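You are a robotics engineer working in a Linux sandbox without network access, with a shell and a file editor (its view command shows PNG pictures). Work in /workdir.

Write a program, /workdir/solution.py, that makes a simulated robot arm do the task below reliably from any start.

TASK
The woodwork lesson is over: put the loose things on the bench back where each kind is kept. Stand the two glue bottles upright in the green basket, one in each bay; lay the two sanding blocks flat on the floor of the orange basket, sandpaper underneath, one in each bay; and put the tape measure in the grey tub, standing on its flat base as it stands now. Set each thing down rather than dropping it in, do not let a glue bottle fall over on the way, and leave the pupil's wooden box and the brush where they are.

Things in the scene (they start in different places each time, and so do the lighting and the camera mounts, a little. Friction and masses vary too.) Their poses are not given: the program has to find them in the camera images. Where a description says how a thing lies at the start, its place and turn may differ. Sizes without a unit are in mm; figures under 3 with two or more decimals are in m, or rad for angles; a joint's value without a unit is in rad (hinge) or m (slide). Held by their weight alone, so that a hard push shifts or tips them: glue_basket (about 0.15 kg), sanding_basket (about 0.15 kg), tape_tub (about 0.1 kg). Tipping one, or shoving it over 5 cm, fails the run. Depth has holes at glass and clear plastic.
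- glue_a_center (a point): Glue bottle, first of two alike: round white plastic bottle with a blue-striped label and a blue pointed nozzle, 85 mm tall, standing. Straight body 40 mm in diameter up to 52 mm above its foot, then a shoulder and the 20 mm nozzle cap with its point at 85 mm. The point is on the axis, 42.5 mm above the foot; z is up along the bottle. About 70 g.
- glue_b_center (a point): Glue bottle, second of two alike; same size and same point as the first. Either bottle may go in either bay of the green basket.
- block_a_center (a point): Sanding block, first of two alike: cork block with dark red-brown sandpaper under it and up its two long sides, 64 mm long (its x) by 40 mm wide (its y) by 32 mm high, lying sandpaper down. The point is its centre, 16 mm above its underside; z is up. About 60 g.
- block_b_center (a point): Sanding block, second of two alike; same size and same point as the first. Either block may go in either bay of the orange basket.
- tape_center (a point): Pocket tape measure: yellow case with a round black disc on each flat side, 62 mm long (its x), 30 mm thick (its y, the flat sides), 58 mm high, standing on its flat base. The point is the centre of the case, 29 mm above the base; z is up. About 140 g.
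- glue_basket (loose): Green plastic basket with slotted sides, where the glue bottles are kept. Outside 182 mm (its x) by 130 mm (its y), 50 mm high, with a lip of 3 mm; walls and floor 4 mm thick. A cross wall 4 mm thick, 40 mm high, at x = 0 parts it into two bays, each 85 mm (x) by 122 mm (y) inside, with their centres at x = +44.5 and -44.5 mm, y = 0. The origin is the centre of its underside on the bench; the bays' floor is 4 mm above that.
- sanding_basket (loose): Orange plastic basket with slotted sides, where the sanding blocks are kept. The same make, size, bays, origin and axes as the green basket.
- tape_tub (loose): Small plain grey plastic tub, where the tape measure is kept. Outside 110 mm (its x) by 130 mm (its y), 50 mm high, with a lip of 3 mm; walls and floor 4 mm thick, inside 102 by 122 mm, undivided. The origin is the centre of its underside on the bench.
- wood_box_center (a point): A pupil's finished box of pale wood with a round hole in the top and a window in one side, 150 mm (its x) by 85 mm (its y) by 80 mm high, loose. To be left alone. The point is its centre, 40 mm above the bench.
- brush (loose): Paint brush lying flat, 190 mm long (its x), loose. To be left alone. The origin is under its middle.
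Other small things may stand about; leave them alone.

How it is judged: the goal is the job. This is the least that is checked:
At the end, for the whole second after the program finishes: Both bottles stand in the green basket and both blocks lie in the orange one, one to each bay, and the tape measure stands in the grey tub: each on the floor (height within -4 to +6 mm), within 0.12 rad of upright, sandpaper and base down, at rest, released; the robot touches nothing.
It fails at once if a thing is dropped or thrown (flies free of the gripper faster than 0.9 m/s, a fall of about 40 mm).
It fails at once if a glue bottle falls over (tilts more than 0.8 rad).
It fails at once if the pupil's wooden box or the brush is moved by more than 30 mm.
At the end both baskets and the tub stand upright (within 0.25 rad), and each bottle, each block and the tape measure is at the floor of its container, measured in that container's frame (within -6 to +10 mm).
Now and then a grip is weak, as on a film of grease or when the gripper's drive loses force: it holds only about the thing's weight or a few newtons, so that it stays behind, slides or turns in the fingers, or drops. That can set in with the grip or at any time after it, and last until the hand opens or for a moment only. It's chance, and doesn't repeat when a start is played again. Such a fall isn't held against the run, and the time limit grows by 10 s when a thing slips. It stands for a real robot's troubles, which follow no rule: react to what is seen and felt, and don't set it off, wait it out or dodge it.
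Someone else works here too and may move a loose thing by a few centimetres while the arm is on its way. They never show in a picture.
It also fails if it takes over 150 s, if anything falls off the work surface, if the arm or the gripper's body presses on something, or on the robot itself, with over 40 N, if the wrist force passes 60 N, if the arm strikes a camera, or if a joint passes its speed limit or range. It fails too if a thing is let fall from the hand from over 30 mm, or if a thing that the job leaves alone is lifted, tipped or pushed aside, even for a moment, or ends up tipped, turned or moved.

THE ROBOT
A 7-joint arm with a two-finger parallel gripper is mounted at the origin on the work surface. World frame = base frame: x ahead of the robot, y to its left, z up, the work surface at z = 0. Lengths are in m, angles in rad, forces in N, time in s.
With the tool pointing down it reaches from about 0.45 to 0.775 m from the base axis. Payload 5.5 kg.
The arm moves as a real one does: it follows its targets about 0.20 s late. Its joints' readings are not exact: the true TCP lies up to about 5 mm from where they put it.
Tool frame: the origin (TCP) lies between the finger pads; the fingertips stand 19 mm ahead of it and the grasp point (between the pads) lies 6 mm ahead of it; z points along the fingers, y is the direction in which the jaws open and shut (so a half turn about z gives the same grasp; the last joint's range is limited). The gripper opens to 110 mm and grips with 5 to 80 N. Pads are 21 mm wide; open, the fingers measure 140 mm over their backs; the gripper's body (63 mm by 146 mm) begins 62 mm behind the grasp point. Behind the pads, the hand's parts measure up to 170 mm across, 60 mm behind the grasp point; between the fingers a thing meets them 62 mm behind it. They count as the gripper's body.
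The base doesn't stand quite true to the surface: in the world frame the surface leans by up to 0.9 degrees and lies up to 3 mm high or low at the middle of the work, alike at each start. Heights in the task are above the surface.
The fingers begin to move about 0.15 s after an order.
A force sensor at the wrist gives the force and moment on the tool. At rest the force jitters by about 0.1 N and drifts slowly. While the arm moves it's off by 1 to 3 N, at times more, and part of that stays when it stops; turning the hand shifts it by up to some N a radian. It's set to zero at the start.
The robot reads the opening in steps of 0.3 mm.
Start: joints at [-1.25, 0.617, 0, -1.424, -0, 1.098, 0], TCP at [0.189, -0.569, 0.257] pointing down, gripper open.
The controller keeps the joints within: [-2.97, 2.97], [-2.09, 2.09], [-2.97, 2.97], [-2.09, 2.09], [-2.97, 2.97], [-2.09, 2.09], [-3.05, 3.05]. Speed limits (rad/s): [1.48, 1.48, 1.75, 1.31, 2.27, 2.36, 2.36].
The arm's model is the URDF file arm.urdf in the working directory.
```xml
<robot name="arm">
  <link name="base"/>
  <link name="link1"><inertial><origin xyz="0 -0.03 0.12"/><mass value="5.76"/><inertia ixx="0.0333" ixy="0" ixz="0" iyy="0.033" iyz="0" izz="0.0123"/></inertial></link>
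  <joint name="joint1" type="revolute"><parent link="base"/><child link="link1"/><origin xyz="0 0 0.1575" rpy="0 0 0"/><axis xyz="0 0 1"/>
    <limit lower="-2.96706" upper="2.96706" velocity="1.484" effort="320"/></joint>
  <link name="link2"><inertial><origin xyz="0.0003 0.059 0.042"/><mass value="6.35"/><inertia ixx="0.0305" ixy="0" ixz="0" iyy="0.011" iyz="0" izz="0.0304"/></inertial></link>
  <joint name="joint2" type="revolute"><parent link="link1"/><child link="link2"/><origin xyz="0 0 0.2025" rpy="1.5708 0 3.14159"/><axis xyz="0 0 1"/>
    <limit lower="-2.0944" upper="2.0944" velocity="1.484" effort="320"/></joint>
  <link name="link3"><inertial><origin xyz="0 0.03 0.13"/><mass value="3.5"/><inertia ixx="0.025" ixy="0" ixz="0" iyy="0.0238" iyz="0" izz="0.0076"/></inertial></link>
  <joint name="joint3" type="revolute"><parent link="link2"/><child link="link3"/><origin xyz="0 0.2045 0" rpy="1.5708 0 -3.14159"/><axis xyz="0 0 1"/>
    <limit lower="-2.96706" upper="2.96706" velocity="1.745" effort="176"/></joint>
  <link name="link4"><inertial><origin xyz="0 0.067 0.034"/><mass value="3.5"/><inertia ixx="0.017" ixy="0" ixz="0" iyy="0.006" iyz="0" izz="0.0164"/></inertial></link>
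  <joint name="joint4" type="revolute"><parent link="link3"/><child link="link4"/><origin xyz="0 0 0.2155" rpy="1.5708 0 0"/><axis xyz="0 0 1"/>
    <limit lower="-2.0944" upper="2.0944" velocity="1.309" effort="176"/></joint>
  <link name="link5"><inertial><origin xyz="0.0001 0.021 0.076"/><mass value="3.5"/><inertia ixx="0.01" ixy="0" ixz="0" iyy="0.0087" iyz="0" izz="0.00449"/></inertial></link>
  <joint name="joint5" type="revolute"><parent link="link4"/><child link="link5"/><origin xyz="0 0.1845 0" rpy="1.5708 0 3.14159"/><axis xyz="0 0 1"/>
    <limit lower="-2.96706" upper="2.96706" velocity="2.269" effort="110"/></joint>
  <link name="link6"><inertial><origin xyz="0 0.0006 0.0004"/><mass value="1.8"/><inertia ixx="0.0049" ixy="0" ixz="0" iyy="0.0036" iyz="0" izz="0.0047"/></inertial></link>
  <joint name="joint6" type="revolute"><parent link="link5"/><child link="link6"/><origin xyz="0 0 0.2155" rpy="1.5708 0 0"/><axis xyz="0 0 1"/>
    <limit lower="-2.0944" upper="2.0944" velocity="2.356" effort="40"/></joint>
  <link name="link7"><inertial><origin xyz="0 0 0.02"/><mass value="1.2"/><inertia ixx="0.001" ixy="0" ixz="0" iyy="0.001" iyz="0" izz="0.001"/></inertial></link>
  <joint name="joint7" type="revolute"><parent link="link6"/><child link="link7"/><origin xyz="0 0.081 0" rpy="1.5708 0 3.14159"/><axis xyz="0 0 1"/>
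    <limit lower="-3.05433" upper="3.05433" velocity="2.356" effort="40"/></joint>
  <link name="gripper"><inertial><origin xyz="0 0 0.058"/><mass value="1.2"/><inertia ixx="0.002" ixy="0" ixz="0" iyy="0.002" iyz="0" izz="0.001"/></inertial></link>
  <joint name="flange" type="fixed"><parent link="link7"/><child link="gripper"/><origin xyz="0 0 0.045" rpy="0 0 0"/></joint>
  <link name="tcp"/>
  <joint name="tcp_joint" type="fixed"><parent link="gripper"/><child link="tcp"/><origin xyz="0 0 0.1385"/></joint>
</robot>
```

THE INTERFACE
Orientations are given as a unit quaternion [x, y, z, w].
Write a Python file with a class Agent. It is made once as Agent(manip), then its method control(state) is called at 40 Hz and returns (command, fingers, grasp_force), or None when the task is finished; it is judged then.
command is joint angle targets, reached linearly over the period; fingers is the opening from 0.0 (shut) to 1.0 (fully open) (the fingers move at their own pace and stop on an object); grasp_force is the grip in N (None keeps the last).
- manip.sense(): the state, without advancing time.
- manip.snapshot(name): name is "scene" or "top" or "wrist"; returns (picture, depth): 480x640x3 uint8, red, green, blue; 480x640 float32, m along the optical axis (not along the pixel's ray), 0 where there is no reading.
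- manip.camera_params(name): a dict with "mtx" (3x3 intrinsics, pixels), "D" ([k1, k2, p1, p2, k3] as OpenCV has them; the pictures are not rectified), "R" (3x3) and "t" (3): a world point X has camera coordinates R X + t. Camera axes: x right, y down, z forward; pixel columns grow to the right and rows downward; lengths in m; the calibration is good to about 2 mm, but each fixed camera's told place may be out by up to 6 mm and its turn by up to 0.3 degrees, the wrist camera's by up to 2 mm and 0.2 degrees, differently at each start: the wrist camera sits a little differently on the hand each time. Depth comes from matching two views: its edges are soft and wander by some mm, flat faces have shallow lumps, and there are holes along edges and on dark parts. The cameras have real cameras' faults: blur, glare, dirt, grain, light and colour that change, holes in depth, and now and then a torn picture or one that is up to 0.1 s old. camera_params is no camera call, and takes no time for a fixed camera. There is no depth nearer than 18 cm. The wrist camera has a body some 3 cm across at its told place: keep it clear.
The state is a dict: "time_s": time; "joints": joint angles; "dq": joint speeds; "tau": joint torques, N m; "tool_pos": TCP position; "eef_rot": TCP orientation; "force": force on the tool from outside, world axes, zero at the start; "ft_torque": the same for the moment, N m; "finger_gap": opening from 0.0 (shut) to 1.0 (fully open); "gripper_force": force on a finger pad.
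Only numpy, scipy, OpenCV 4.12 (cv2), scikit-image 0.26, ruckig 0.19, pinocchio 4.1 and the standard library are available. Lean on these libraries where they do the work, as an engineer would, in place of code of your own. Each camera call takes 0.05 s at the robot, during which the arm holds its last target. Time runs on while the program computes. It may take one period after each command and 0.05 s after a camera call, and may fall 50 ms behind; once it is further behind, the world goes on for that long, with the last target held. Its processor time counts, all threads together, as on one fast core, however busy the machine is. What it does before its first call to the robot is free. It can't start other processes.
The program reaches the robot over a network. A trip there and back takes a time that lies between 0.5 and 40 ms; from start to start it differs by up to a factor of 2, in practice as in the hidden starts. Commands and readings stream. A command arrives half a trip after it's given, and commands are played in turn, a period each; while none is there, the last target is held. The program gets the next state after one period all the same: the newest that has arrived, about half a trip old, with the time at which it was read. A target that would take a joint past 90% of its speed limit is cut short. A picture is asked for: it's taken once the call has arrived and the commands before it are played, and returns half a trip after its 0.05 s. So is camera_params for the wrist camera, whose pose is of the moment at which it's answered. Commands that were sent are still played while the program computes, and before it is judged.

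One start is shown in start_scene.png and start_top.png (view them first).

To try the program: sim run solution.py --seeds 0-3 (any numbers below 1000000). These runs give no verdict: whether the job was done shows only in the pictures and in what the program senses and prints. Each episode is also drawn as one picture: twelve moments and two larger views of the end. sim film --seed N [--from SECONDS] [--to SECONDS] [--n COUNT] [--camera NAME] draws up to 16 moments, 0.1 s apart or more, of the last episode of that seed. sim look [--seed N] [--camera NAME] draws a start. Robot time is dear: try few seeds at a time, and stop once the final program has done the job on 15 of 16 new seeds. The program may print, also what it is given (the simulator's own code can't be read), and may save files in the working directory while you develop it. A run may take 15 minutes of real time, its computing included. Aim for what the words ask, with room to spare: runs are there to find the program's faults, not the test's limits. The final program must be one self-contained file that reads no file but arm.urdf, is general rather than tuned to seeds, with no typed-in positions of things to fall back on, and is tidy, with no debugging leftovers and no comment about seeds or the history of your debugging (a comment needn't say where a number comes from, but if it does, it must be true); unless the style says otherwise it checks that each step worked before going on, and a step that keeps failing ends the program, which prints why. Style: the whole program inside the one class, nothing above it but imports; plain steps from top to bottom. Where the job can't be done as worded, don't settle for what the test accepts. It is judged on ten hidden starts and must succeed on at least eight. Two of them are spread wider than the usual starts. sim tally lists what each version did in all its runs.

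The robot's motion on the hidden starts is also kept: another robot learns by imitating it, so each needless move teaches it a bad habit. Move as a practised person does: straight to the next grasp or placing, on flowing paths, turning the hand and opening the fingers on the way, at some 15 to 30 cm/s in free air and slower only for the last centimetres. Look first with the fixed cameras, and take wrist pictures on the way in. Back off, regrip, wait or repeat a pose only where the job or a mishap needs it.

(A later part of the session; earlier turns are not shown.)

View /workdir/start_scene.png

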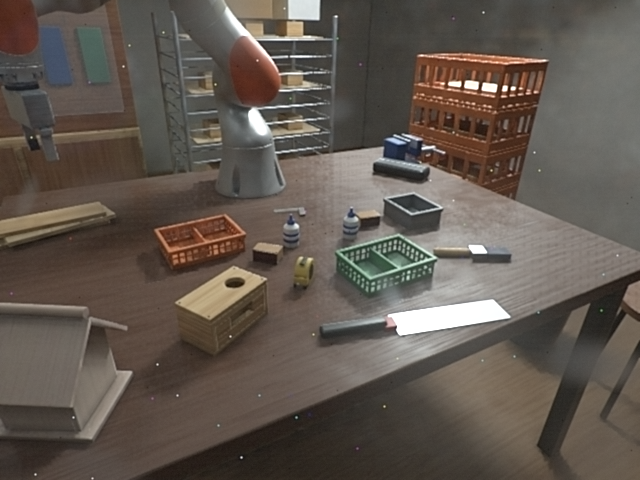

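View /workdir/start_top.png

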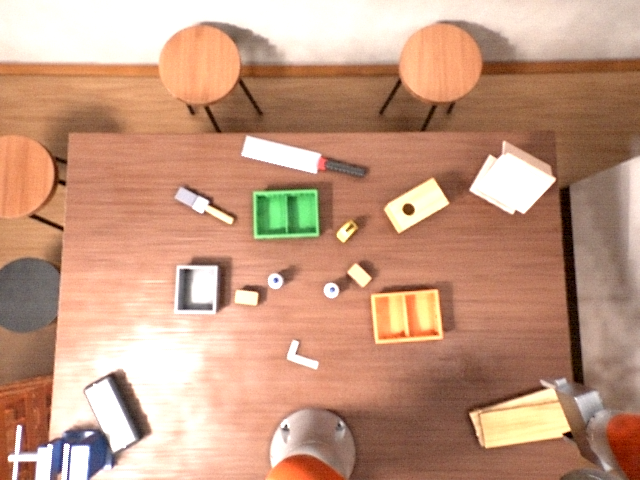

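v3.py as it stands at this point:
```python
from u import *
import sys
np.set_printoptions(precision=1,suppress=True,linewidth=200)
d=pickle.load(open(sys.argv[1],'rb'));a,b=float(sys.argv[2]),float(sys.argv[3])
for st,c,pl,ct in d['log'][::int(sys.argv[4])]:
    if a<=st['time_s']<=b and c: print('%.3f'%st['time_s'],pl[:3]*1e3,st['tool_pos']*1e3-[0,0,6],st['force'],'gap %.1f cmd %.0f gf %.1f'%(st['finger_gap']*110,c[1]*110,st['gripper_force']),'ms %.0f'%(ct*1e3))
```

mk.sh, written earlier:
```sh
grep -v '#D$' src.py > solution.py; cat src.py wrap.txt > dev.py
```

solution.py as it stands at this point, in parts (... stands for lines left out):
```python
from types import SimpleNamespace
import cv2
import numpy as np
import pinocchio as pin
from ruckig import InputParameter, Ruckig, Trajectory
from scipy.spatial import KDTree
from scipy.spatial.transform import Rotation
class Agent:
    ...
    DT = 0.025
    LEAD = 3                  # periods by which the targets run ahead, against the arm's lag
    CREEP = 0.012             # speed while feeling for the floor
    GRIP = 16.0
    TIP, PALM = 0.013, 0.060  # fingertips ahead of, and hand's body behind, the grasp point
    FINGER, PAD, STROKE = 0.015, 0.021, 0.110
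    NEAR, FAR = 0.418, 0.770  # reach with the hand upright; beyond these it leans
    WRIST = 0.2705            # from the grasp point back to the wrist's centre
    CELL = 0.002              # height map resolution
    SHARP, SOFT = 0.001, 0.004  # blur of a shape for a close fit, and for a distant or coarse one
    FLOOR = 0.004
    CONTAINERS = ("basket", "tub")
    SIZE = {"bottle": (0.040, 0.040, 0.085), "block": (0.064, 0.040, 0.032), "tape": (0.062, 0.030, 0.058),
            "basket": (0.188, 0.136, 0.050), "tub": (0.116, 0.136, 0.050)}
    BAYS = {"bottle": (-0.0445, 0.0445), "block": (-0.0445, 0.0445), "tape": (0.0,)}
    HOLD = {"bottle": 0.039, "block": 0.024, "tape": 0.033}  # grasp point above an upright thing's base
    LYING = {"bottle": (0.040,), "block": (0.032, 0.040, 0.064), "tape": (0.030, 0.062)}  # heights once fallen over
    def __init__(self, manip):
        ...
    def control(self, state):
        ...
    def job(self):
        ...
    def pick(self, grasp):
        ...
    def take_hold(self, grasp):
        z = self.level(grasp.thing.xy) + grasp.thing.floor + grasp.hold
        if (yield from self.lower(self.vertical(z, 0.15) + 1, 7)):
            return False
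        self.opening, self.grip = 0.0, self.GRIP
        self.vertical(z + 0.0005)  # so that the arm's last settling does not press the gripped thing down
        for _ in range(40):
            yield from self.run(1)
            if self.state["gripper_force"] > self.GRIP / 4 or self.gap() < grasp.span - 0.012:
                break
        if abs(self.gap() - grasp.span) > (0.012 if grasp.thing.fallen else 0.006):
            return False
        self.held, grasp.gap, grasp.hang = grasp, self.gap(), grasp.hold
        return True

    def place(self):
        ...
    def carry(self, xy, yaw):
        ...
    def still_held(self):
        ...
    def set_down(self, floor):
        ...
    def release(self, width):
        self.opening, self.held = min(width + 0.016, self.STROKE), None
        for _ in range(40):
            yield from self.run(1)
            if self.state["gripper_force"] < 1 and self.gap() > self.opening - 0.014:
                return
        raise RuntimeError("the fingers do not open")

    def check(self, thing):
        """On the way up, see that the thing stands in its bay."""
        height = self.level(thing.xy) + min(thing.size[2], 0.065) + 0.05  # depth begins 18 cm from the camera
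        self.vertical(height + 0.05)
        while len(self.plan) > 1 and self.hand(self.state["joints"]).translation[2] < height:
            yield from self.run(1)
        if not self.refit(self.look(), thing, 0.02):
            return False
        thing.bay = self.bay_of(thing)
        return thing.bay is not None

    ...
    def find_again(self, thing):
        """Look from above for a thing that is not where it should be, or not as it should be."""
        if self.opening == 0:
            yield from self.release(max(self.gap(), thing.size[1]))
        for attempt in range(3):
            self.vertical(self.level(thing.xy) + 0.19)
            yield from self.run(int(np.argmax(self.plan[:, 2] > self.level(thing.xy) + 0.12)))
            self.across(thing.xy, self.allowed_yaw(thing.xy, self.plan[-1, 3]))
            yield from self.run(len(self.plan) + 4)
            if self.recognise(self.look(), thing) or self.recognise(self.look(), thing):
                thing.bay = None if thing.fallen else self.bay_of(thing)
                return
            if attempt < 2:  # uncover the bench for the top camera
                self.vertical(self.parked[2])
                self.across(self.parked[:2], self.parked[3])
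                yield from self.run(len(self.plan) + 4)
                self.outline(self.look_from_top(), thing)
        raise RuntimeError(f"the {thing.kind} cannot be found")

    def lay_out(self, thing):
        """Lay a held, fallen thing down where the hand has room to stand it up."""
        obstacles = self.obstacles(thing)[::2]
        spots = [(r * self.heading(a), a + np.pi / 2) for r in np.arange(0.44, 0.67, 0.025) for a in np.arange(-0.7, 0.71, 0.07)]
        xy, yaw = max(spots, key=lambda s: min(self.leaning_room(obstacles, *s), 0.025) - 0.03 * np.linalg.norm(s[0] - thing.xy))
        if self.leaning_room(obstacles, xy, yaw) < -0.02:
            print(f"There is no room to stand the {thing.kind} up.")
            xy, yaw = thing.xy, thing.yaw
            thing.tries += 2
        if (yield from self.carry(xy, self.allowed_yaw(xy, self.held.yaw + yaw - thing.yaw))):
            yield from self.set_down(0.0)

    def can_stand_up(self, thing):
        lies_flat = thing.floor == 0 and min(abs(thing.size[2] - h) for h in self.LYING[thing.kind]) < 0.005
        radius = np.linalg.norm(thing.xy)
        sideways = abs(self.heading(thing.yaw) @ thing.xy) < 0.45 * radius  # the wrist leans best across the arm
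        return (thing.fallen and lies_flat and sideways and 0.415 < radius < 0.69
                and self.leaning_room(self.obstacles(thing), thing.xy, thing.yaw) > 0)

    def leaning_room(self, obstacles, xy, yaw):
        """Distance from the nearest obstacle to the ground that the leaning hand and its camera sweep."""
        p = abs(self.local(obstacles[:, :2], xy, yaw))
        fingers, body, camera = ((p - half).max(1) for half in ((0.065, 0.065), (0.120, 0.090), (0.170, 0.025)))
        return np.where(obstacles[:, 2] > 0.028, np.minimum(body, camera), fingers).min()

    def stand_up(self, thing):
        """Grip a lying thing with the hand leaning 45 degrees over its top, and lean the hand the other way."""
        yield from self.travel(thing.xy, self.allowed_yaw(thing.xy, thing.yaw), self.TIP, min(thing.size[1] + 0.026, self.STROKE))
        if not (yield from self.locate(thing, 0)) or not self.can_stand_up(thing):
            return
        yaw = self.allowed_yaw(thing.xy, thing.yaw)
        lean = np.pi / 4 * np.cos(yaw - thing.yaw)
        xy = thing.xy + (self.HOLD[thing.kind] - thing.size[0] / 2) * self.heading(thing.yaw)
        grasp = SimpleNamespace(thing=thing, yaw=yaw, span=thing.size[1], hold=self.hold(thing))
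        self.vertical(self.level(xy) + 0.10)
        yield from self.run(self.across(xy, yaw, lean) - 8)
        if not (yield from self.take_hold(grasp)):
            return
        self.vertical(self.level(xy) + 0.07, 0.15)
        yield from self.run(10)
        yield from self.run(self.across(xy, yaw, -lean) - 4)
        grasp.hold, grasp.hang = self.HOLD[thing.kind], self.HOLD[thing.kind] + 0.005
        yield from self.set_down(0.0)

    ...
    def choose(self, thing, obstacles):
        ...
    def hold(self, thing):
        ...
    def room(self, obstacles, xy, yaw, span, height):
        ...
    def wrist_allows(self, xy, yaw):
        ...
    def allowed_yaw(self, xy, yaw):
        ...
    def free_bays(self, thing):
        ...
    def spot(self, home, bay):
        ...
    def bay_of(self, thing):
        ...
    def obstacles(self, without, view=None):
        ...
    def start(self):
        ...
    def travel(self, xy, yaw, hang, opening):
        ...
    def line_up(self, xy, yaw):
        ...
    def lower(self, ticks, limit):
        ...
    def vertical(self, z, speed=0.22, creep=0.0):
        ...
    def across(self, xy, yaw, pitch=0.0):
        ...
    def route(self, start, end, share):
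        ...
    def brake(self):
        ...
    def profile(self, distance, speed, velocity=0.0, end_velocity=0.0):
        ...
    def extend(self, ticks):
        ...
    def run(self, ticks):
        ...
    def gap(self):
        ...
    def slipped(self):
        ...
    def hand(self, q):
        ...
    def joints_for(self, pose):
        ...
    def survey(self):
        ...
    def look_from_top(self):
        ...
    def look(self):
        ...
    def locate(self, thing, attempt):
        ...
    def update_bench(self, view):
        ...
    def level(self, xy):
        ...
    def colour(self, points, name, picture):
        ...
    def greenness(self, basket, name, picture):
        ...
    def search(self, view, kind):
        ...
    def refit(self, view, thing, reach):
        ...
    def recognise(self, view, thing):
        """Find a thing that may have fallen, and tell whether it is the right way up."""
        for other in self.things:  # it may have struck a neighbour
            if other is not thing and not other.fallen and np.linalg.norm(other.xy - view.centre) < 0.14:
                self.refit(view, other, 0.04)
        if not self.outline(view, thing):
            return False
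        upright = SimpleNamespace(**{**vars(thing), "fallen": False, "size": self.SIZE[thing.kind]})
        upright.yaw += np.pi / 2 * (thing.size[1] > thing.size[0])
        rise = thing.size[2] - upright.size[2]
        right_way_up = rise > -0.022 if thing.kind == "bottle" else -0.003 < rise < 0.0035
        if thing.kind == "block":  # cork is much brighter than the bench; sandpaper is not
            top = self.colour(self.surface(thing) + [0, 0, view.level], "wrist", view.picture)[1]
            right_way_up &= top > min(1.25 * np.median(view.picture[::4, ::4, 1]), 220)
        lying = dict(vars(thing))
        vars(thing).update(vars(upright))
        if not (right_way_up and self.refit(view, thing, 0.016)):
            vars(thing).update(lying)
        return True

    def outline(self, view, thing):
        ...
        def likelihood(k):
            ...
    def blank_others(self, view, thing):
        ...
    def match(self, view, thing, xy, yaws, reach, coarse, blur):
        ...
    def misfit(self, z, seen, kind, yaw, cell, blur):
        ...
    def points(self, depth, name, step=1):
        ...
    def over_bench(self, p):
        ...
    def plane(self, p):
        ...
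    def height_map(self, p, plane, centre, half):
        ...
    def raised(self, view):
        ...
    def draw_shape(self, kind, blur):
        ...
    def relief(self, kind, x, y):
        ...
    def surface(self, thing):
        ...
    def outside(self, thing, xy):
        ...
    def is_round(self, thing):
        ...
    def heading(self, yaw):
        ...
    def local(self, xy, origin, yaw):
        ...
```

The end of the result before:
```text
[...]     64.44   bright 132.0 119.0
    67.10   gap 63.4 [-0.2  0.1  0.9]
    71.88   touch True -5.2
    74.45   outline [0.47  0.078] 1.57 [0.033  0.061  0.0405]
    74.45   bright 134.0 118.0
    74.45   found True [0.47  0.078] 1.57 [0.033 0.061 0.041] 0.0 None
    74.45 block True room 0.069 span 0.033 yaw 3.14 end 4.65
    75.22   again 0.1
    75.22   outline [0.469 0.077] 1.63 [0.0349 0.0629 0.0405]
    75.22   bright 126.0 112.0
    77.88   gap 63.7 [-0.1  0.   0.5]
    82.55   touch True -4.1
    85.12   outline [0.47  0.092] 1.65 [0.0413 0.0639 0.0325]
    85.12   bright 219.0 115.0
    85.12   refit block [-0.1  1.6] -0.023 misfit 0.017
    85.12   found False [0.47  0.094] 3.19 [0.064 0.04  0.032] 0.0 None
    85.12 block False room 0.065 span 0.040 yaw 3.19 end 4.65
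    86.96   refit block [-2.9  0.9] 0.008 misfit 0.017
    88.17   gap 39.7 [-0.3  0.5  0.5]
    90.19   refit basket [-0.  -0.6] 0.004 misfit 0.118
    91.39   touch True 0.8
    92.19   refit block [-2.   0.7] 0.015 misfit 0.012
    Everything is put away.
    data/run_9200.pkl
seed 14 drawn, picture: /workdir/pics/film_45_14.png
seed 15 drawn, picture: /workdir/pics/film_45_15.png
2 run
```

```bash
cd /workdir; python3 v3.py data/run_9199.pkl 30.4 30.95 1; echo; python3 v3.py data/run_9200.pkl 33.45 34 1; python3 v3.py data/run_9200.pkl 30.9 33.4 6
```

View /workdir/pics/film_45_15.png

```text
30.408 [575.  332.5  49.4] [575.3 332.5  70.1] [-0.7 -0.5 -0.8] gap 29.8 cmd 0 gf 16.0 ms 0
30.433 [575.  332.5  47.3] [575.2 332.6  66.4] [-0.2 -0.1 -1.1] gap 29.8 cmd 0 gf 16.0 ms 0
30.458 [575.  332.5  45.8] [575.2 332.6  62.9] [-0.3 -0.8 -1.5] gap 29.8 cmd 0 gf 16.0 ms 0
30.483 [575.  332.5  44.7] [575.2 332.6  59.6] [-0.4 -0.4 -1.6] gap 29.8 cmd 0 gf 16.0 ms 0
30.508 [575.  332.5  44. ] [575.2 332.5  56.4] [ 0.3 -0.3 -2.6] gap 29.8 cmd 0 gf 16.0 ms 0
30.533 [575.  332.5  43.5] [575.1 332.5  53.6] [ 0.1  0.2 -3.1] gap 29.8 cmd 0 gf 16.0 ms 0
30.558 [575.  332.5  43.2] [575.  332.5  51.1] [ 0.3 -0.4 -3.5] gap 29.8 cmd 0 gf 16.0 ms 0
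30.583 [575.  332.5  42.9] [575.  332.5  49.2] [ 0.2 -0.8 -3. ] gap 29.8 cmd 0 gf 16.0 ms 0
30.608 [575.  332.5  42.6] [574.9 332.5  47.6] [ 0.2 -0.6 -2.9] gap 29.8 cmd 0 gf 16.0 ms 0
30.633 [575.  332.5  46.7] [574.9 332.4  46.4] [-4.6 -0.4 12.8] gap 29.8 cmd 46 gf 16.0 ms 0
30.658 [575.  332.5  46.7] [574.9 332.6  45.6] [-4.2  0.1 12.8] gap 29.8 cmd 46 gf 16.0 ms 1
30.683 [575.  332.5  46.7] [574.9 332.7  45. ] [-8.1 -3.5 29.3] gap 29.8 cmd 46 gf 16.0 ms 0
30.708 [575.  332.5  46.7] [575.  332.6  44.8] [-7.5 -4.  30.7] gap 29.8 cmd 46 gf 16.0 ms 0
30.733 [575.  332.5  46.7] [575.  332.6  44.7] [-6.2 -2.5 22. ] gap 29.8 cmd 46 gf 16.0 ms 1
30.758 [575.  332.5  46.7] [575.1 332.6  44.8] [-2.4 -0.4  8.1] gap 29.8 cmd 46 gf 16.0 ms 0
30.783 [575.  332.5  46.7] [575.1 332.6  44.9] [ 0.8  0.4 -1.9] gap 29.8 cmd 46 gf 16.0 ms 0
30.808 [575.  332.5  46.7] [575.1 332.6  45. ] [ 0.1 -0.3 -0.9] gap 30.4 cmd 46 gf 0.0 ms 0
30.833 [575.  332.5  46.7] [575.  332.5  45.2] [ 0.  -0.1 -0.2] gap 34.5 cmd 46 gf 0.0 ms 1
30.858 [575.  332.5  46.8] [575.1 332.5  45.4] [-0.  0.  0.] gap 39.1 cmd 46 gf 0.0 ms 0
30.883 [575.  332.5  47.1] [575.1 332.5  45.7] [-0.  -0.   0.1] gap 42.0 cmd 46 gf 0.0 ms 0
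30.908 [575.  332.5  47.8] [575.1 332.5  45.9] [0.2 0.1 0.2] gap 43.5 cmd 46 gf 0.0 ms 0
30.933 [575.  332.5  48.9] [575.1 332.5  46. ] [0.3 0.1 0.2] gap 44.3 cmd 46 gf 0.0 ms 0

33.450 [ 678.2 -137.5   45.8] [ 678.5 -137.5   68.2] [-0.9  0.5  0.1] gap 39.4 cmd 0 gf 16.0 ms 0
33.475 [ 678.2 -137.5   44.1] [ 678.5 -137.5   64.5] [-0.6  0.3 -0.4] gap 39.4 cmd 0 gf 16.0 ms 1
33.500 [ 678.2 -137.5   42.9] [ 678.4 -137.5   61. ] [ 0.1 -0.4 -0.8] gap 39.4 cmd 0 gf 16.0 ms 0
33.525 [ 678.2 -137.5   42.1] [ 678.3 -137.5   57.5] [-0.1 -0.5 -0.6] gap 39.4 cmd 0 gf 16.0 ms 0
33.550 [ 678.2 -137.5   41.6] [ 678.3 -137.5   54.4] [-0.4 -0.3 -1.1] gap 39.4 cmd 0 gf 16.0 ms 0
33.575 [ 678.2 -137.5   41.2] [ 678.2 -137.5   51.6] [-0.8 -0.5 -1.9] gap 39.4 cmd 0 gf 16.0 ms 0
33.600 [ 678.2 -137.5   40.9] [ 678.1 -137.4   49.1] [-0.6 -0.4 -2. ] gap 39.4 cmd 0 gf 16.0 ms 1
33.625 [ 678.2 -137.5   40.6] [ 678.1 -137.4   47.1] [-0.7 -0.9 -1.4] gap 39.4 cmd 0 gf 16.0 ms 0
33.650 [ 678.2 -137.5   40.3] [ 678.1 -137.5   45.5] [-0.6 -0.6 -1.4] gap 39.4 cmd 0 gf 16.0 ms 0
33.675 [ 678.2 -137.5   44.6] [ 678.  -137.5   44.3] [-9.6 -0.1 18. ] gap 39.4 cmd 55 gf 16.0 ms 0
33.700 [ 678.2 -137.5   44.6] [ 678.1 -137.5   43.6] [-3.9 -0.5 14.9] gap 39.7 cmd 55 gf 8.1 ms 0
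33.725 [ 678.2 -137.5   44.6] [ 678.1 -137.5   43. ] [-5.4 -0.1 17.2] gap 39.7 cmd 55 gf 8.1 ms 0
33.750 [ 678.2 -137.5   44.6] [ 678.2 -137.5   42.5] [-6.6  0.1 16.2] gap 39.7 cmd 55 gf 8.1 ms 0
33.775 [ 678.2 -137.5   44.6] [ 678.2 -137.5   42.1] [-5.1 -0.  14. ] gap 39.7 cmd 55 gf 8.1 ms 0
33.800 [ 678.2 -137.5   44.6] [ 678.2 -137.5   42.1] [-4.2 -0.2  9.8] gap 39.7 cmd 55 gf 8.0 ms 1
33.825 [ 678.2 -137.5   44.6] [ 678.1 -137.5   42.3] [-0.4 -0.6 -0.3] gap 39.7 cmd 55 gf 8.0 ms 0
33.850 [ 678.2 -137.5   44.6] [ 678.2 -137.5   42.5] [-0.5 -0.4 -0.8] gap 39.7 cmd 55 gf 8.0 ms 0
33.875 [ 678.2 -137.5   44.6] [ 678.2 -137.4   42.7] [-0.5 -0.4  0.1] gap 41.4 cmd 55 gf 0.0 ms 0
33.900 [ 678.2 -137.5   44.7] [ 678.2 -137.5   43.1] [-0.3 -0.4  0.3] gap 46.3 cmd 55 gf 0.0 ms 0
33.925 [ 678.2 -137.5   45.1] [ 678.2 -137.5   43.3] [-0.1 -0.3  0.2] gap 50.1 cmd 55 gf 0.0 ms 0
33.950 [ 678.2 -137.5   45.7] [ 678.2 -137.5   43.6] [-0.3 -0.4  0.2] gap 52.1 cmd 55 gf 0.0 ms 0
33.975 [ 678.2 -137.5   46.8] [ 678.2 -137.5   43.8] [-0.5 -0.4  0.3] gap 53.6 cmd 55 gf 0.0 ms 0
34.000 [ 678.2 -137.5   48.5] [ 678.2 -137.5   43.9] [-0.5 -0.4  0.2] gap 54.2 cmd 55 gf 0.0 ms 0
30.992 [ 449.5 -106.1   30.7] [ 449.5 -106.1   29.6] [-0.7 -0.1  2.1] gap 39.7 cmd 0 gf 16.0 ms 0
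31.142 [ 449.5 -106.1   45.7] [ 449.4 -106.1   31. ] [-0.2  0.4 -1.4] gap 39.7 cmd 0 gf 8.3 ms 1
31.292 [ 449.6 -106.1   76.5] [ 449.4 -106.1   44.3] [ 0.3  0.2 -1.7] gap 39.7 cmd 0 gf 6.7 ms 0
31.442 [ 458.3 -107.3  109.5] [ 450.2 -106.2   72.4] [-1.9  0.2 -0.6] gap 39.4 cmd 0 gf 16.0 ms 0
31.592 [ 484.7 -110.8  140.8] [ 458.3 -107.4  104.4] [-0.9 -0.3 -0. ] gap 39.4 cmd 0 gf 16.0 ms 0
31.742 [ 516.  -115.   156.8] [ 482.2 -110.7  134.9] [-0.3  0.1  0.4] gap 39.4 cmd 0 gf 16.0 ms 0
31.892 [ 547.3 -119.3  158.3] [ 512.3 -114.7  153.1] [ 0.2 -0.8  2.5] gap 39.4 cmd 0 gf 16.0 ms 0
32.042 [ 578.6 -123.5  158.3] [ 543.1 -118.9  157.5] [-0.6  0.4  0.3] gap 39.4 cmd 0 gf 16.0 ms 0
32.192 [ 609.8 -127.7  158.3] [ 574.3 -123.   158.2] [-0.5 -1.3  0.4] gap 39.4 cmd 0 gf 16.0 ms 0
32.342 [ 641.1 -131.9  158.3] [ 605.7 -127.2  158.4] [ 0.4  0.5 -0.4] gap 39.4 cmd 0 gf 16.0 ms 0
32.492 [ 670.2 -135.8  157.1] [ 637.1 -131.5  158.4] [ 0.6 -1.2  0.4] gap 39.4 cmd 0 gf 16.0 ms 0
32.642 [ 683.3 -137.5  144. ] [ 666.  -135.3  157.1] [ 1.1 -0.4  1.1] gap 39.4 cmd 0 gf 16.0 ms 0
32.792 [ 684.1 -137.7  126. ] [ 681.  -137.2  145.7] [0.9 0.1 0.9] gap 39.4 cmd 0 gf 16.0 ms 0
33.025 [ 682.1 -137.6  106.2] [ 683.8 -137.7  121. ] [0.3 0.6 0.1] gap 39.4 cmd 0 gf 16.0 ms 0
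33.175 [ 678.2 -137.5   83.7] [ 682.4 -137.6  106.9] [-0.2  0.6  1.6] gap 39.4 cmd 0 gf 16.0 ms 0
33.325 [ 678.2 -137.5   61.2] [ 679.1 -137.5   86.5] [-0.6 -0.5  0.5] gap 39.4 cmd 0 gf 16.0 ms 0
```

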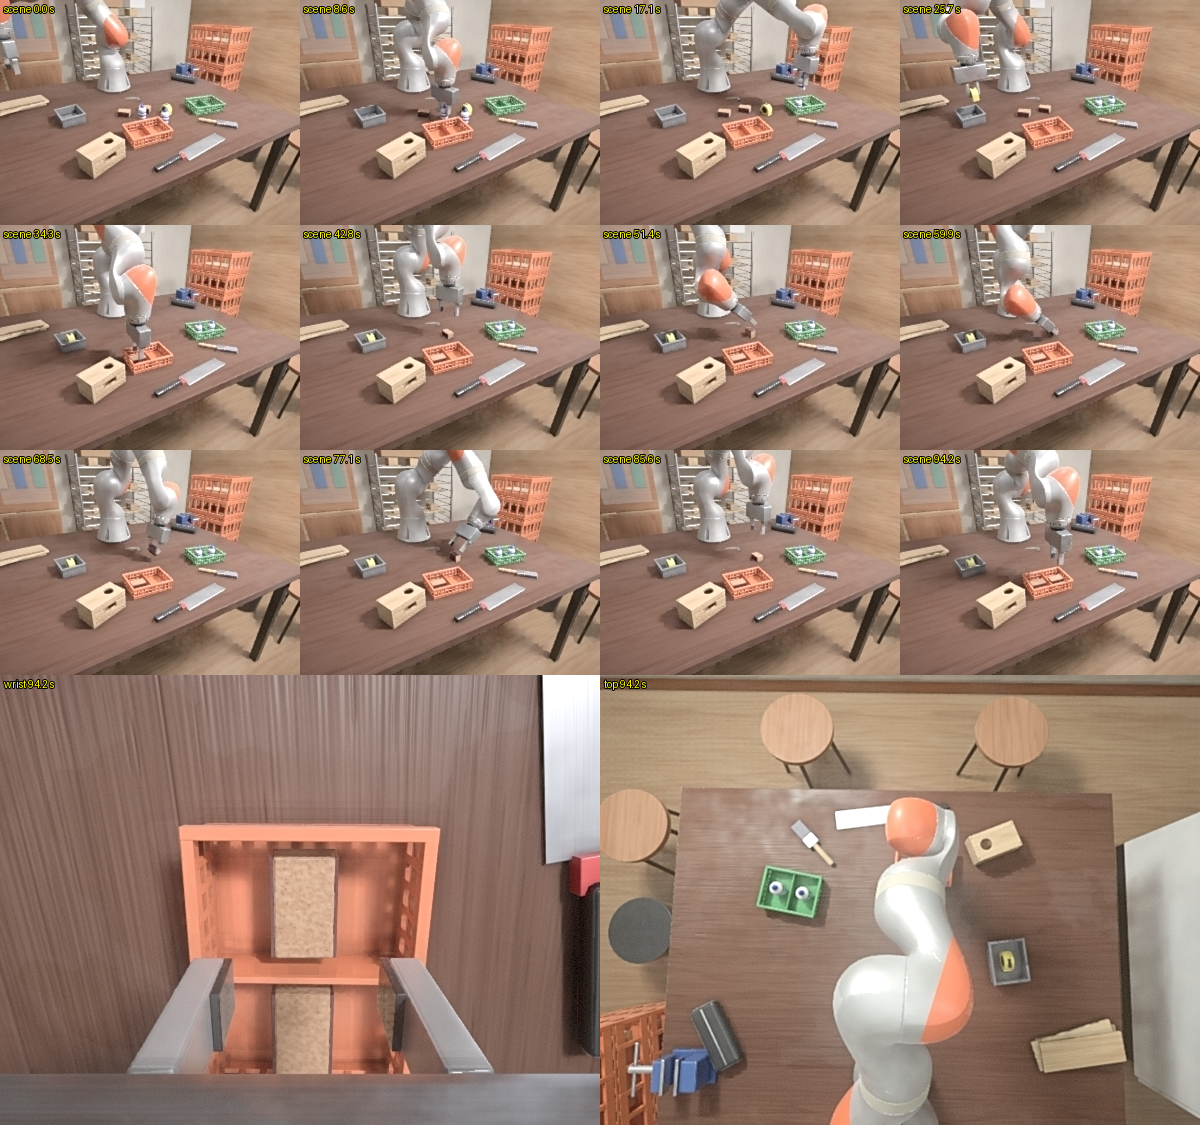

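```bash
cd /workdir; python3 - <<'E'
s=open('src.py').read()
def rep(a,b):
    global s
    assert s.count(a)==1,a
    s=s.replace(a,b)
a=s.index("        lies_flat =");b=s.index("    def leaning_room")
s=s[:a]+'''        lies_flat = thing.floor == 0 and min(abs(thing.size[2] - h) for h in self.LYING[thing.kind]) < 0.005
        along, aside = abs(self.local(thing.xy, 0, thing.yaw))
        in_reach = self.NEAR < aside < 0.66 and along < 0.4 * aside  # the wrist has to swing across the arm's plane
        return thing.fallen and lies_flat and in_reach and self.leaning_room(self.obstacles(thing), thing.xy, thing.yaw) > 0

'''+s[b:]
rep("np.arange(0.44, 0.67, 0.025)","np.arange(0.44, 0.65, 0.025)")
rep("(self.HOLD[thing.kind] - thing.size[0] / 2)","(self.HOLD[thing.kind] + 0.003 - thing.size[0] / 2)")
rep("1.25 * np.median","1.3 * np.median")
rep('''        if not self.refit(self.look(), thing, 0.02):
            return False
        thing.bay = self.bay_of(thing)
''','''        if any(self.refit(self.look(), thing, 0.02) for _ in range(2)):
            thing.bay = self.bay_of(thing)
''')
rep("if self.recognise(self.look(), thing) or self.recognise(self.look(), thing):","if any(self.recognise(self.look(), thing) for _ in range(2)):")
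rep('''        for _ in range(40):
            yield from self.run(1)
            if self.state["gripper_force"] > self.GRIP / 4 or self.gap() < grasp.span - 0.012:
                break
''','''        tolerance = 0.012 if grasp.thing.fallen else 0.006
        for _ in range(40):
            yield from self.run(1)
            excess = self.gap() - grasp.span
            if excess < -tolerance or (excess < tolerance and self.state["gripper_force"] > self.GRIP / 4):
                break
''')
rep("if abs(self.gap() - grasp.span) > (0.012 if grasp.thing.fallen else 0.006):","if abs(excess) > tolerance:")
open('src.py','w').write(s)
E
cat > nud.txt <<'E'

Rec=Agent
class Agent(Rec):
    def survey(s):
        Rec.survey(s); r=np.random.default_rng()
        for t in s.things:
            if t.kind in s.CONTAINERS or t is s.things[5] or t is s.things[6]:
                t.xy=t.xy+0.035*s.heading(r.uniform(0,7)); t.yaw+=r.uniform(-.25,.25)
E
sh mk.sh; cat dev.py nud.txt > nudt.py; sim run nudt.py --seeds 16-19 > o.txt; grep -vE "level|  room|gap 3" o.txt
```

```text
seed 16: ran (43.6 s, 0.46 s of it while the program computed)
  peaks (forces smoothed over 0.04 s; joint_speed as a share of its limit): {'wrist_N': 15.34, 'joint_speed': 0.69}; upsets: ['glue_a was moved 20 mm at 3.6 s']
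  printed:
    0.00 [('basket', [0.7, 0.057], 1.53, 0.14), ('basket', [0.517, -0.479], 1.72, 0.17), ('tub', [0.502, 0.436], 1.64, 0.22), ('bottle', [0.524, -0.001], 0.0, 0.03), ('bottle', [0.46, 0.21], 0.0, 0.05), ('tape', [0.432, 0.073], 2.65, 0.05), ('block', [0.417, -0.238], 0.63, 0.04), ('block', [0.564, 0.142], 1.97, 0.04)]
    0.00 block False room 0.065 span 0.040 yaw 0.56 end 1.53
    2.48   refit block [-8.6 35.4] 0.058 misfit 0.021
    3.17   refit block [0.9 0.1] -0.019 misfit 0.015
    6.30   refit basket [34.4 28.6] 0.185 misfit 0.088
    7.02   refit basket [-0.2  0.9] -0.008 misfit 0.136
    8.32   touch True 1.2
    9.09   refit block [ 0.3 -0.9] -0.010 misfit 0.014
    9.09 bottle False room 0.043 span 0.040 yaw 1.70 end 1.65
    11.21   refit bottle [23.8  4.4] 0.000 misfit 0.044
    11.91   refit bottle [-0.3  0.2] 0.000 misfit 0.050
    14.47   refit basket [38.   3.6] -0.146 misfit 0.144
    15.20   refit basket [0.6 0.1] 0.004 misfit 0.116
    16.44   touch True 0.6
    17.29   refit bottle [0.7 0.2] 0.194 misfit 0.052
    17.29 block False room 0.045 span 0.040 yaw 1.97 end 1.70
    18.54   refit block [ 3.8 10. ] 0.121 misfit 0.018
    23.11   refit basket [0.4 0.9] 0.010 misfit 0.118
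    24.28   touch True 1.1
    25.06   refit block [ 0.6 -1. ] 0.021 misfit 0.010
    25.06 tape False room 0.070 span 0.030 yaw 2.74 end 3.21
    27.88   refit tape [11. 31.] -0.005 misfit 0.029
    28.57   refit tape [-1.1 -0.7] -0.007 misfit 0.025
    29.82   gap 29.8 [0.7 1.2 1.3]
    32.27   refit tub [-35.8   2.8] 0.012 misfit 0.123
    32.97   refit tub [-0.5  0.8] -0.005 misfit 0.079
    34.16   touch True 3.1
    35.01   refit tape [-0.3  0.4] 0.001 misfit 0.025
    35.01 bottle False room 0.065 span 0.040 yaw 3.22 end 4.65
    36.46   refit bottle [ 2.7 -2.3] 0.000 misfit 0.035
    39.65   refit basket [-1.  -3.9] 0.017 misfit 0.195
    40.83   touch True 0.5
    41.67   refit bottle [-0.8  0.7] -1.446 misfit 0.064
    Everything is put away.
    data/run_13778.pkl
seed 17: ran (44.18 s, 0.34 s of it while the program computed)
  peaks (forces smoothed over 0.04 s; joint_speed as a share of its limit): {'wrist_N': 15.66, 'joint_speed': 0.79}
  printed:
    0.00 [('basket', [0.714, 0.042], 1.61, 0.12), ('basket', [0.423, 0.311], 1.51, 0.15), ('tub', [0.354, -0.402], 1.61, 0.13), ('bottle', [0.518, -0.185], 0.0, 0.04), ('bottle', [0.413, -0.188], 0.0, 0.06), ('tape', [0.503, 0.152], 0.81, 0.05), ('block', [0.432, 0.065], -0.01, 0.05), ('block', [0.504, -0.023], 0.23, 0.05)]
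    0.00 bottle False room 0.054 span 0.040 yaw 1.89 end 1.59
    2.68   refit bottle [10.5 -3.2] 0.000 misfit 0.048
    6.18   refit basket [-15.5  30. ] -0.094 misfit 0.179
    6.88   refit basket [-1.   0.4] 0.003 misfit 0.127
    8.06   touch True 1.7
    8.91   refit bottle [0.4 0.2] 0.397 misfit 0.045
    8.91 tape False room 0.018 span 0.030 yaw 0.70 end -0.01
    10.13   refit tape [-19.4 -32.4] -0.007 misfit 0.015
    10.87   refit tape [ 0.5 -0.2] -0.034 misfit 0.018
    12.18 WEAK 4.529676474630833
    15.18   refit tub [-36.2 -10.1] 0.041 misfit 0.076
    15.91   refit tub [ 1.5 -0.6] 0.006 misfit 0.103
    17.14   touch True 2.4
    17.99   refit tape [0.1 0.4] -0.032 misfit 0.021
    17.99 bottle False room 0.065 span 0.040 yaw 0.04 end 1.49
    19.59   refit bottle [-4.1 -3.4] 0.000 misfit 0.037
    23.72   refit basket [-2.5 -0.1] 0.016 misfit 0.160
    25.04   touch True 0.8
    25.89   refit bottle [0.4 0.5] -1.469 misfit 0.047
    25.89 block False room 0.065 span 0.040 yaw 3.29 end 4.85
    27.89   refit block [ 32.4 -12.9] -0.126 misfit 0.011
    28.60   refit block [0.4 1.3] -0.008 misfit 0.011
    32.28   refit basket [-35.4  11.1] -0.098 misfit 0.117
    33.02   refit basket [-0.   0.4] -0.008 misfit 0.148
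    34.35   touch True 1.0
    35.12   refit block [ 0.  -0.4] 0.007 misfit 0.013
    35.12 block False room 0.065 span 0.040 yaw 3.38 end 4.75
    37.12   refit block [ 2.3 -0.5] -0.069 misfit 0.016
    40.42   again 0.9
    40.42   refit basket [-0.2  0.9] 0.001 misfit 0.123
    41.55   touch True 1.4
    42.33   refit block [-0.5  1.9] 0.040 misfit 0.014
    Everything is put away.
    data/run_13780.pkl
seed 18: ran (45.41 s, 0.36 s of it while the program computed)
  peaks (forces smoothed over 0.04 s; joint_speed as a share of its limit): {'wrist_N': 14.46, 'joint_speed': 0.77}; upsets: ['glue_a was moved 35 mm at 2.3 s']
  printed:
    0.00 [('basket', [0.722, 0.024], 1.59, 0.13), ('basket', [0.427, 0.476], 1.39, 0.16), ('tub', [0.483, -0.288], 1.68, 0.17), ('bottle', [0.474, -0.112], 0.0, 0.04), ('bottle', [0.495, 0.062], 0.0, 0.06), ('tape', [0.59, 0.2], 0.21, 0.04), ('block', [0.544, -0.023], 2.48, 0.04), ('block', [0.473, 0.196], -0.03, 0.04)]
    0.00 bottle False room 0.065 span 0.040 yaw 1.89 end 1.60
    3.07   refit bottle [30.3 16.2] 0.000 misfit 0.043
    3.77   refit bottle [-0.1  0.3] 0.000 misfit 0.050
    7.83   refit basket [-22.5  27.5] -0.184 misfit 0.185
    8.57   refit basket [ 0.3 -0.3] -0.001 misfit 0.157
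    9.88   touch True 2.0
    10.72   refit bottle [-0.9  0.2] 0.481 misfit 0.041
    10.72 bottle False room 0.065 span 0.040 yaw 1.58 end 1.41
    12.68   refit bottle [-1.6  0.9] 0.000 misfit 0.040
    16.51   refit basket [-0.8 -1.3] -0.011 misfit 0.159
    17.77   touch True 1.7
    18.62   refit bottle [-0.9 -1. ] 0.186 misfit 0.054
    18.62 tape False room 0.070 span 0.030 yaw 3.51 end 3.12
    20.87   refit tape [23.6 20.4] -0.248 misfit 0.018
    21.68   refit tape [0.  0.2] 0.077 misfit 0.022
    23.36 WEAK 9.2229925096035
    25.58   refit tub [-34.4  -3.8] 0.126 misfit 0.123
    26.29   refit tub [-0.6 -0.4] -0.021 misfit 0.069
    27.30   touch True 4.8
    28.15   refit tape [0.4 0.3] 0.034 misfit 0.020
    28.15 block False room 0.065 span 0.040 yaw 2.43 end 1.59
    29.85   refit block [  5.  -34.3] 0.155 misfit 0.020
    30.56   refit block [0.6 0.4] 0.017 misfit 0.016
    32.13 WEAK 8.630177825689316
    33.73   refit basket [-25.7 -23.6] 0.011 misfit 0.123
    34.47   refit basket [-0.5 -0. ] -0.004 misfit 0.119
    35.77   touch True 1.3
    36.55   refit block [-0.5 -1.3] -0.020 misfit 0.009
    36.55 block False room 0.065 span 0.040 yaw 3.11 end 1.60
    38.36   refit block [-0.4 -4.8] -0.072 misfit 0.016
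    41.57   refit basket [-0.3  0.5] 0.001 misfit 0.101
    42.77   touch True 0.7
    43.55   refit block [-0.5  0.4] 0.010 misfit 0.013
    Everything is put away.
    data/run_13782.pkl
seed 19: ran (42.78 s, 0.38 s of it while the program computed)
  peaks (forces smoothed over 0.04 s; joint_speed as a share of its limit): {'wrist_N': 14.6, 'joint_speed': 0.6}
  printed:
    0.00 [('basket', [0.685, 0.011], 1.58, 0.13), ('basket', [0.58, -0.31], 1.35, 0.16), ('tub', [0.399, 0.339], 1.56, 0.18), ('bottle', [0.553, -0.019], 0.0, 0.04), ('bottle', [0.436, 0.047], 0.0, 0.05), ('tape', [0.445, -0.255], 0.99, 0.06), ('block', [0.503, 0.104], 2.78, 0.02), ('block', [0.572, -0.139], 1.44, 0.04)]
    0.00 block False room 0.065 span 0.040 yaw 1.44 end 1.83
    3.21   refit block [-2.5 -0.2] -0.048 misfit 0.017
    5.99   refit basket [-13.4 -37.4] -0.251 misfit 0.097
    6.80   refit basket [0.3 0.8] -0.004 misfit 0.140
    8.11   touch True 1.5
    8.91   refit block [ 1.2 -1.6] 0.016 misfit 0.009
    8.91 bottle False room 0.028 span 0.040 yaw 1.58 end 1.20
    10.18   again 0.7
    10.18   refit bottle [ 2.6 -5.9] 0.000 misfit 0.044
    12.98   refit basket [31.9 -8. ] 0.192 misfit 0.156
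    13.74   refit basket [-0.4  0.7] -0.002 misfit 0.131
    14.90   touch True 2.1
    15.80   refit bottle [ 1.4 -0.9] 0.190 misfit 0.050
    15.80 tape False room 0.047 span 0.030 yaw 0.82 end 1.39
    16.96   refit tape [ 7.2 38.2] 0.213 misfit 0.025
    17.73   refit tape [-0.6  0.9] 0.002 misfit 0.024
    19.09   gap 29.8 [ 1.1 -0.6  1. ]
    22.32   refit tub [ -1.  -36.8] 0.147 misfit 0.068
    23.05   refit tub [0.5 2.6] 0.002 misfit 0.072
    24.43   touch True 1.2
    25.33   refit tape [0.4 0.1] 0.024 misfit 0.021
    25.33 bottle False room 0.065 span 0.040 yaw 1.36 end 1.39
    26.99   refit bottle [1.4 0.2] 0.000 misfit 0.046
    30.70   refit basket [ 2.3 -0.8] 0.005 misfit 0.153
    31.81   touch True 4.1
    32.68   refit bottle [ 1.6 -1.1] -0.029 misfit 0.061
    32.68 block False room 0.065 span 0.040 yaw 2.65 end 1.58
    34.92   refit block [30.6 16.9] 0.162 misfit 0.014
    35.62   refit block [-1.1 -1.5] -0.005 misfit 0.014
    38.91   refit basket [-0.3  0.2] 0.002 misfit 0.116
    40.12   touch True 0.8
    40.92   refit block [ 1.1 -0.5] 0.012 misfit 0.015
    Everything is put away.
    data/run_13783.pkl
seed 16 drawn, picture: /workdir/pics/film_49_16.png
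seed 17 drawn, picture: /workdir/pics/film_49_17.png
seed 18 drawn, picture: /workdir/pics/film_49_18.png
seed 19 drawn, picture: /workdir/pics/film_49_19.png
4 run
```

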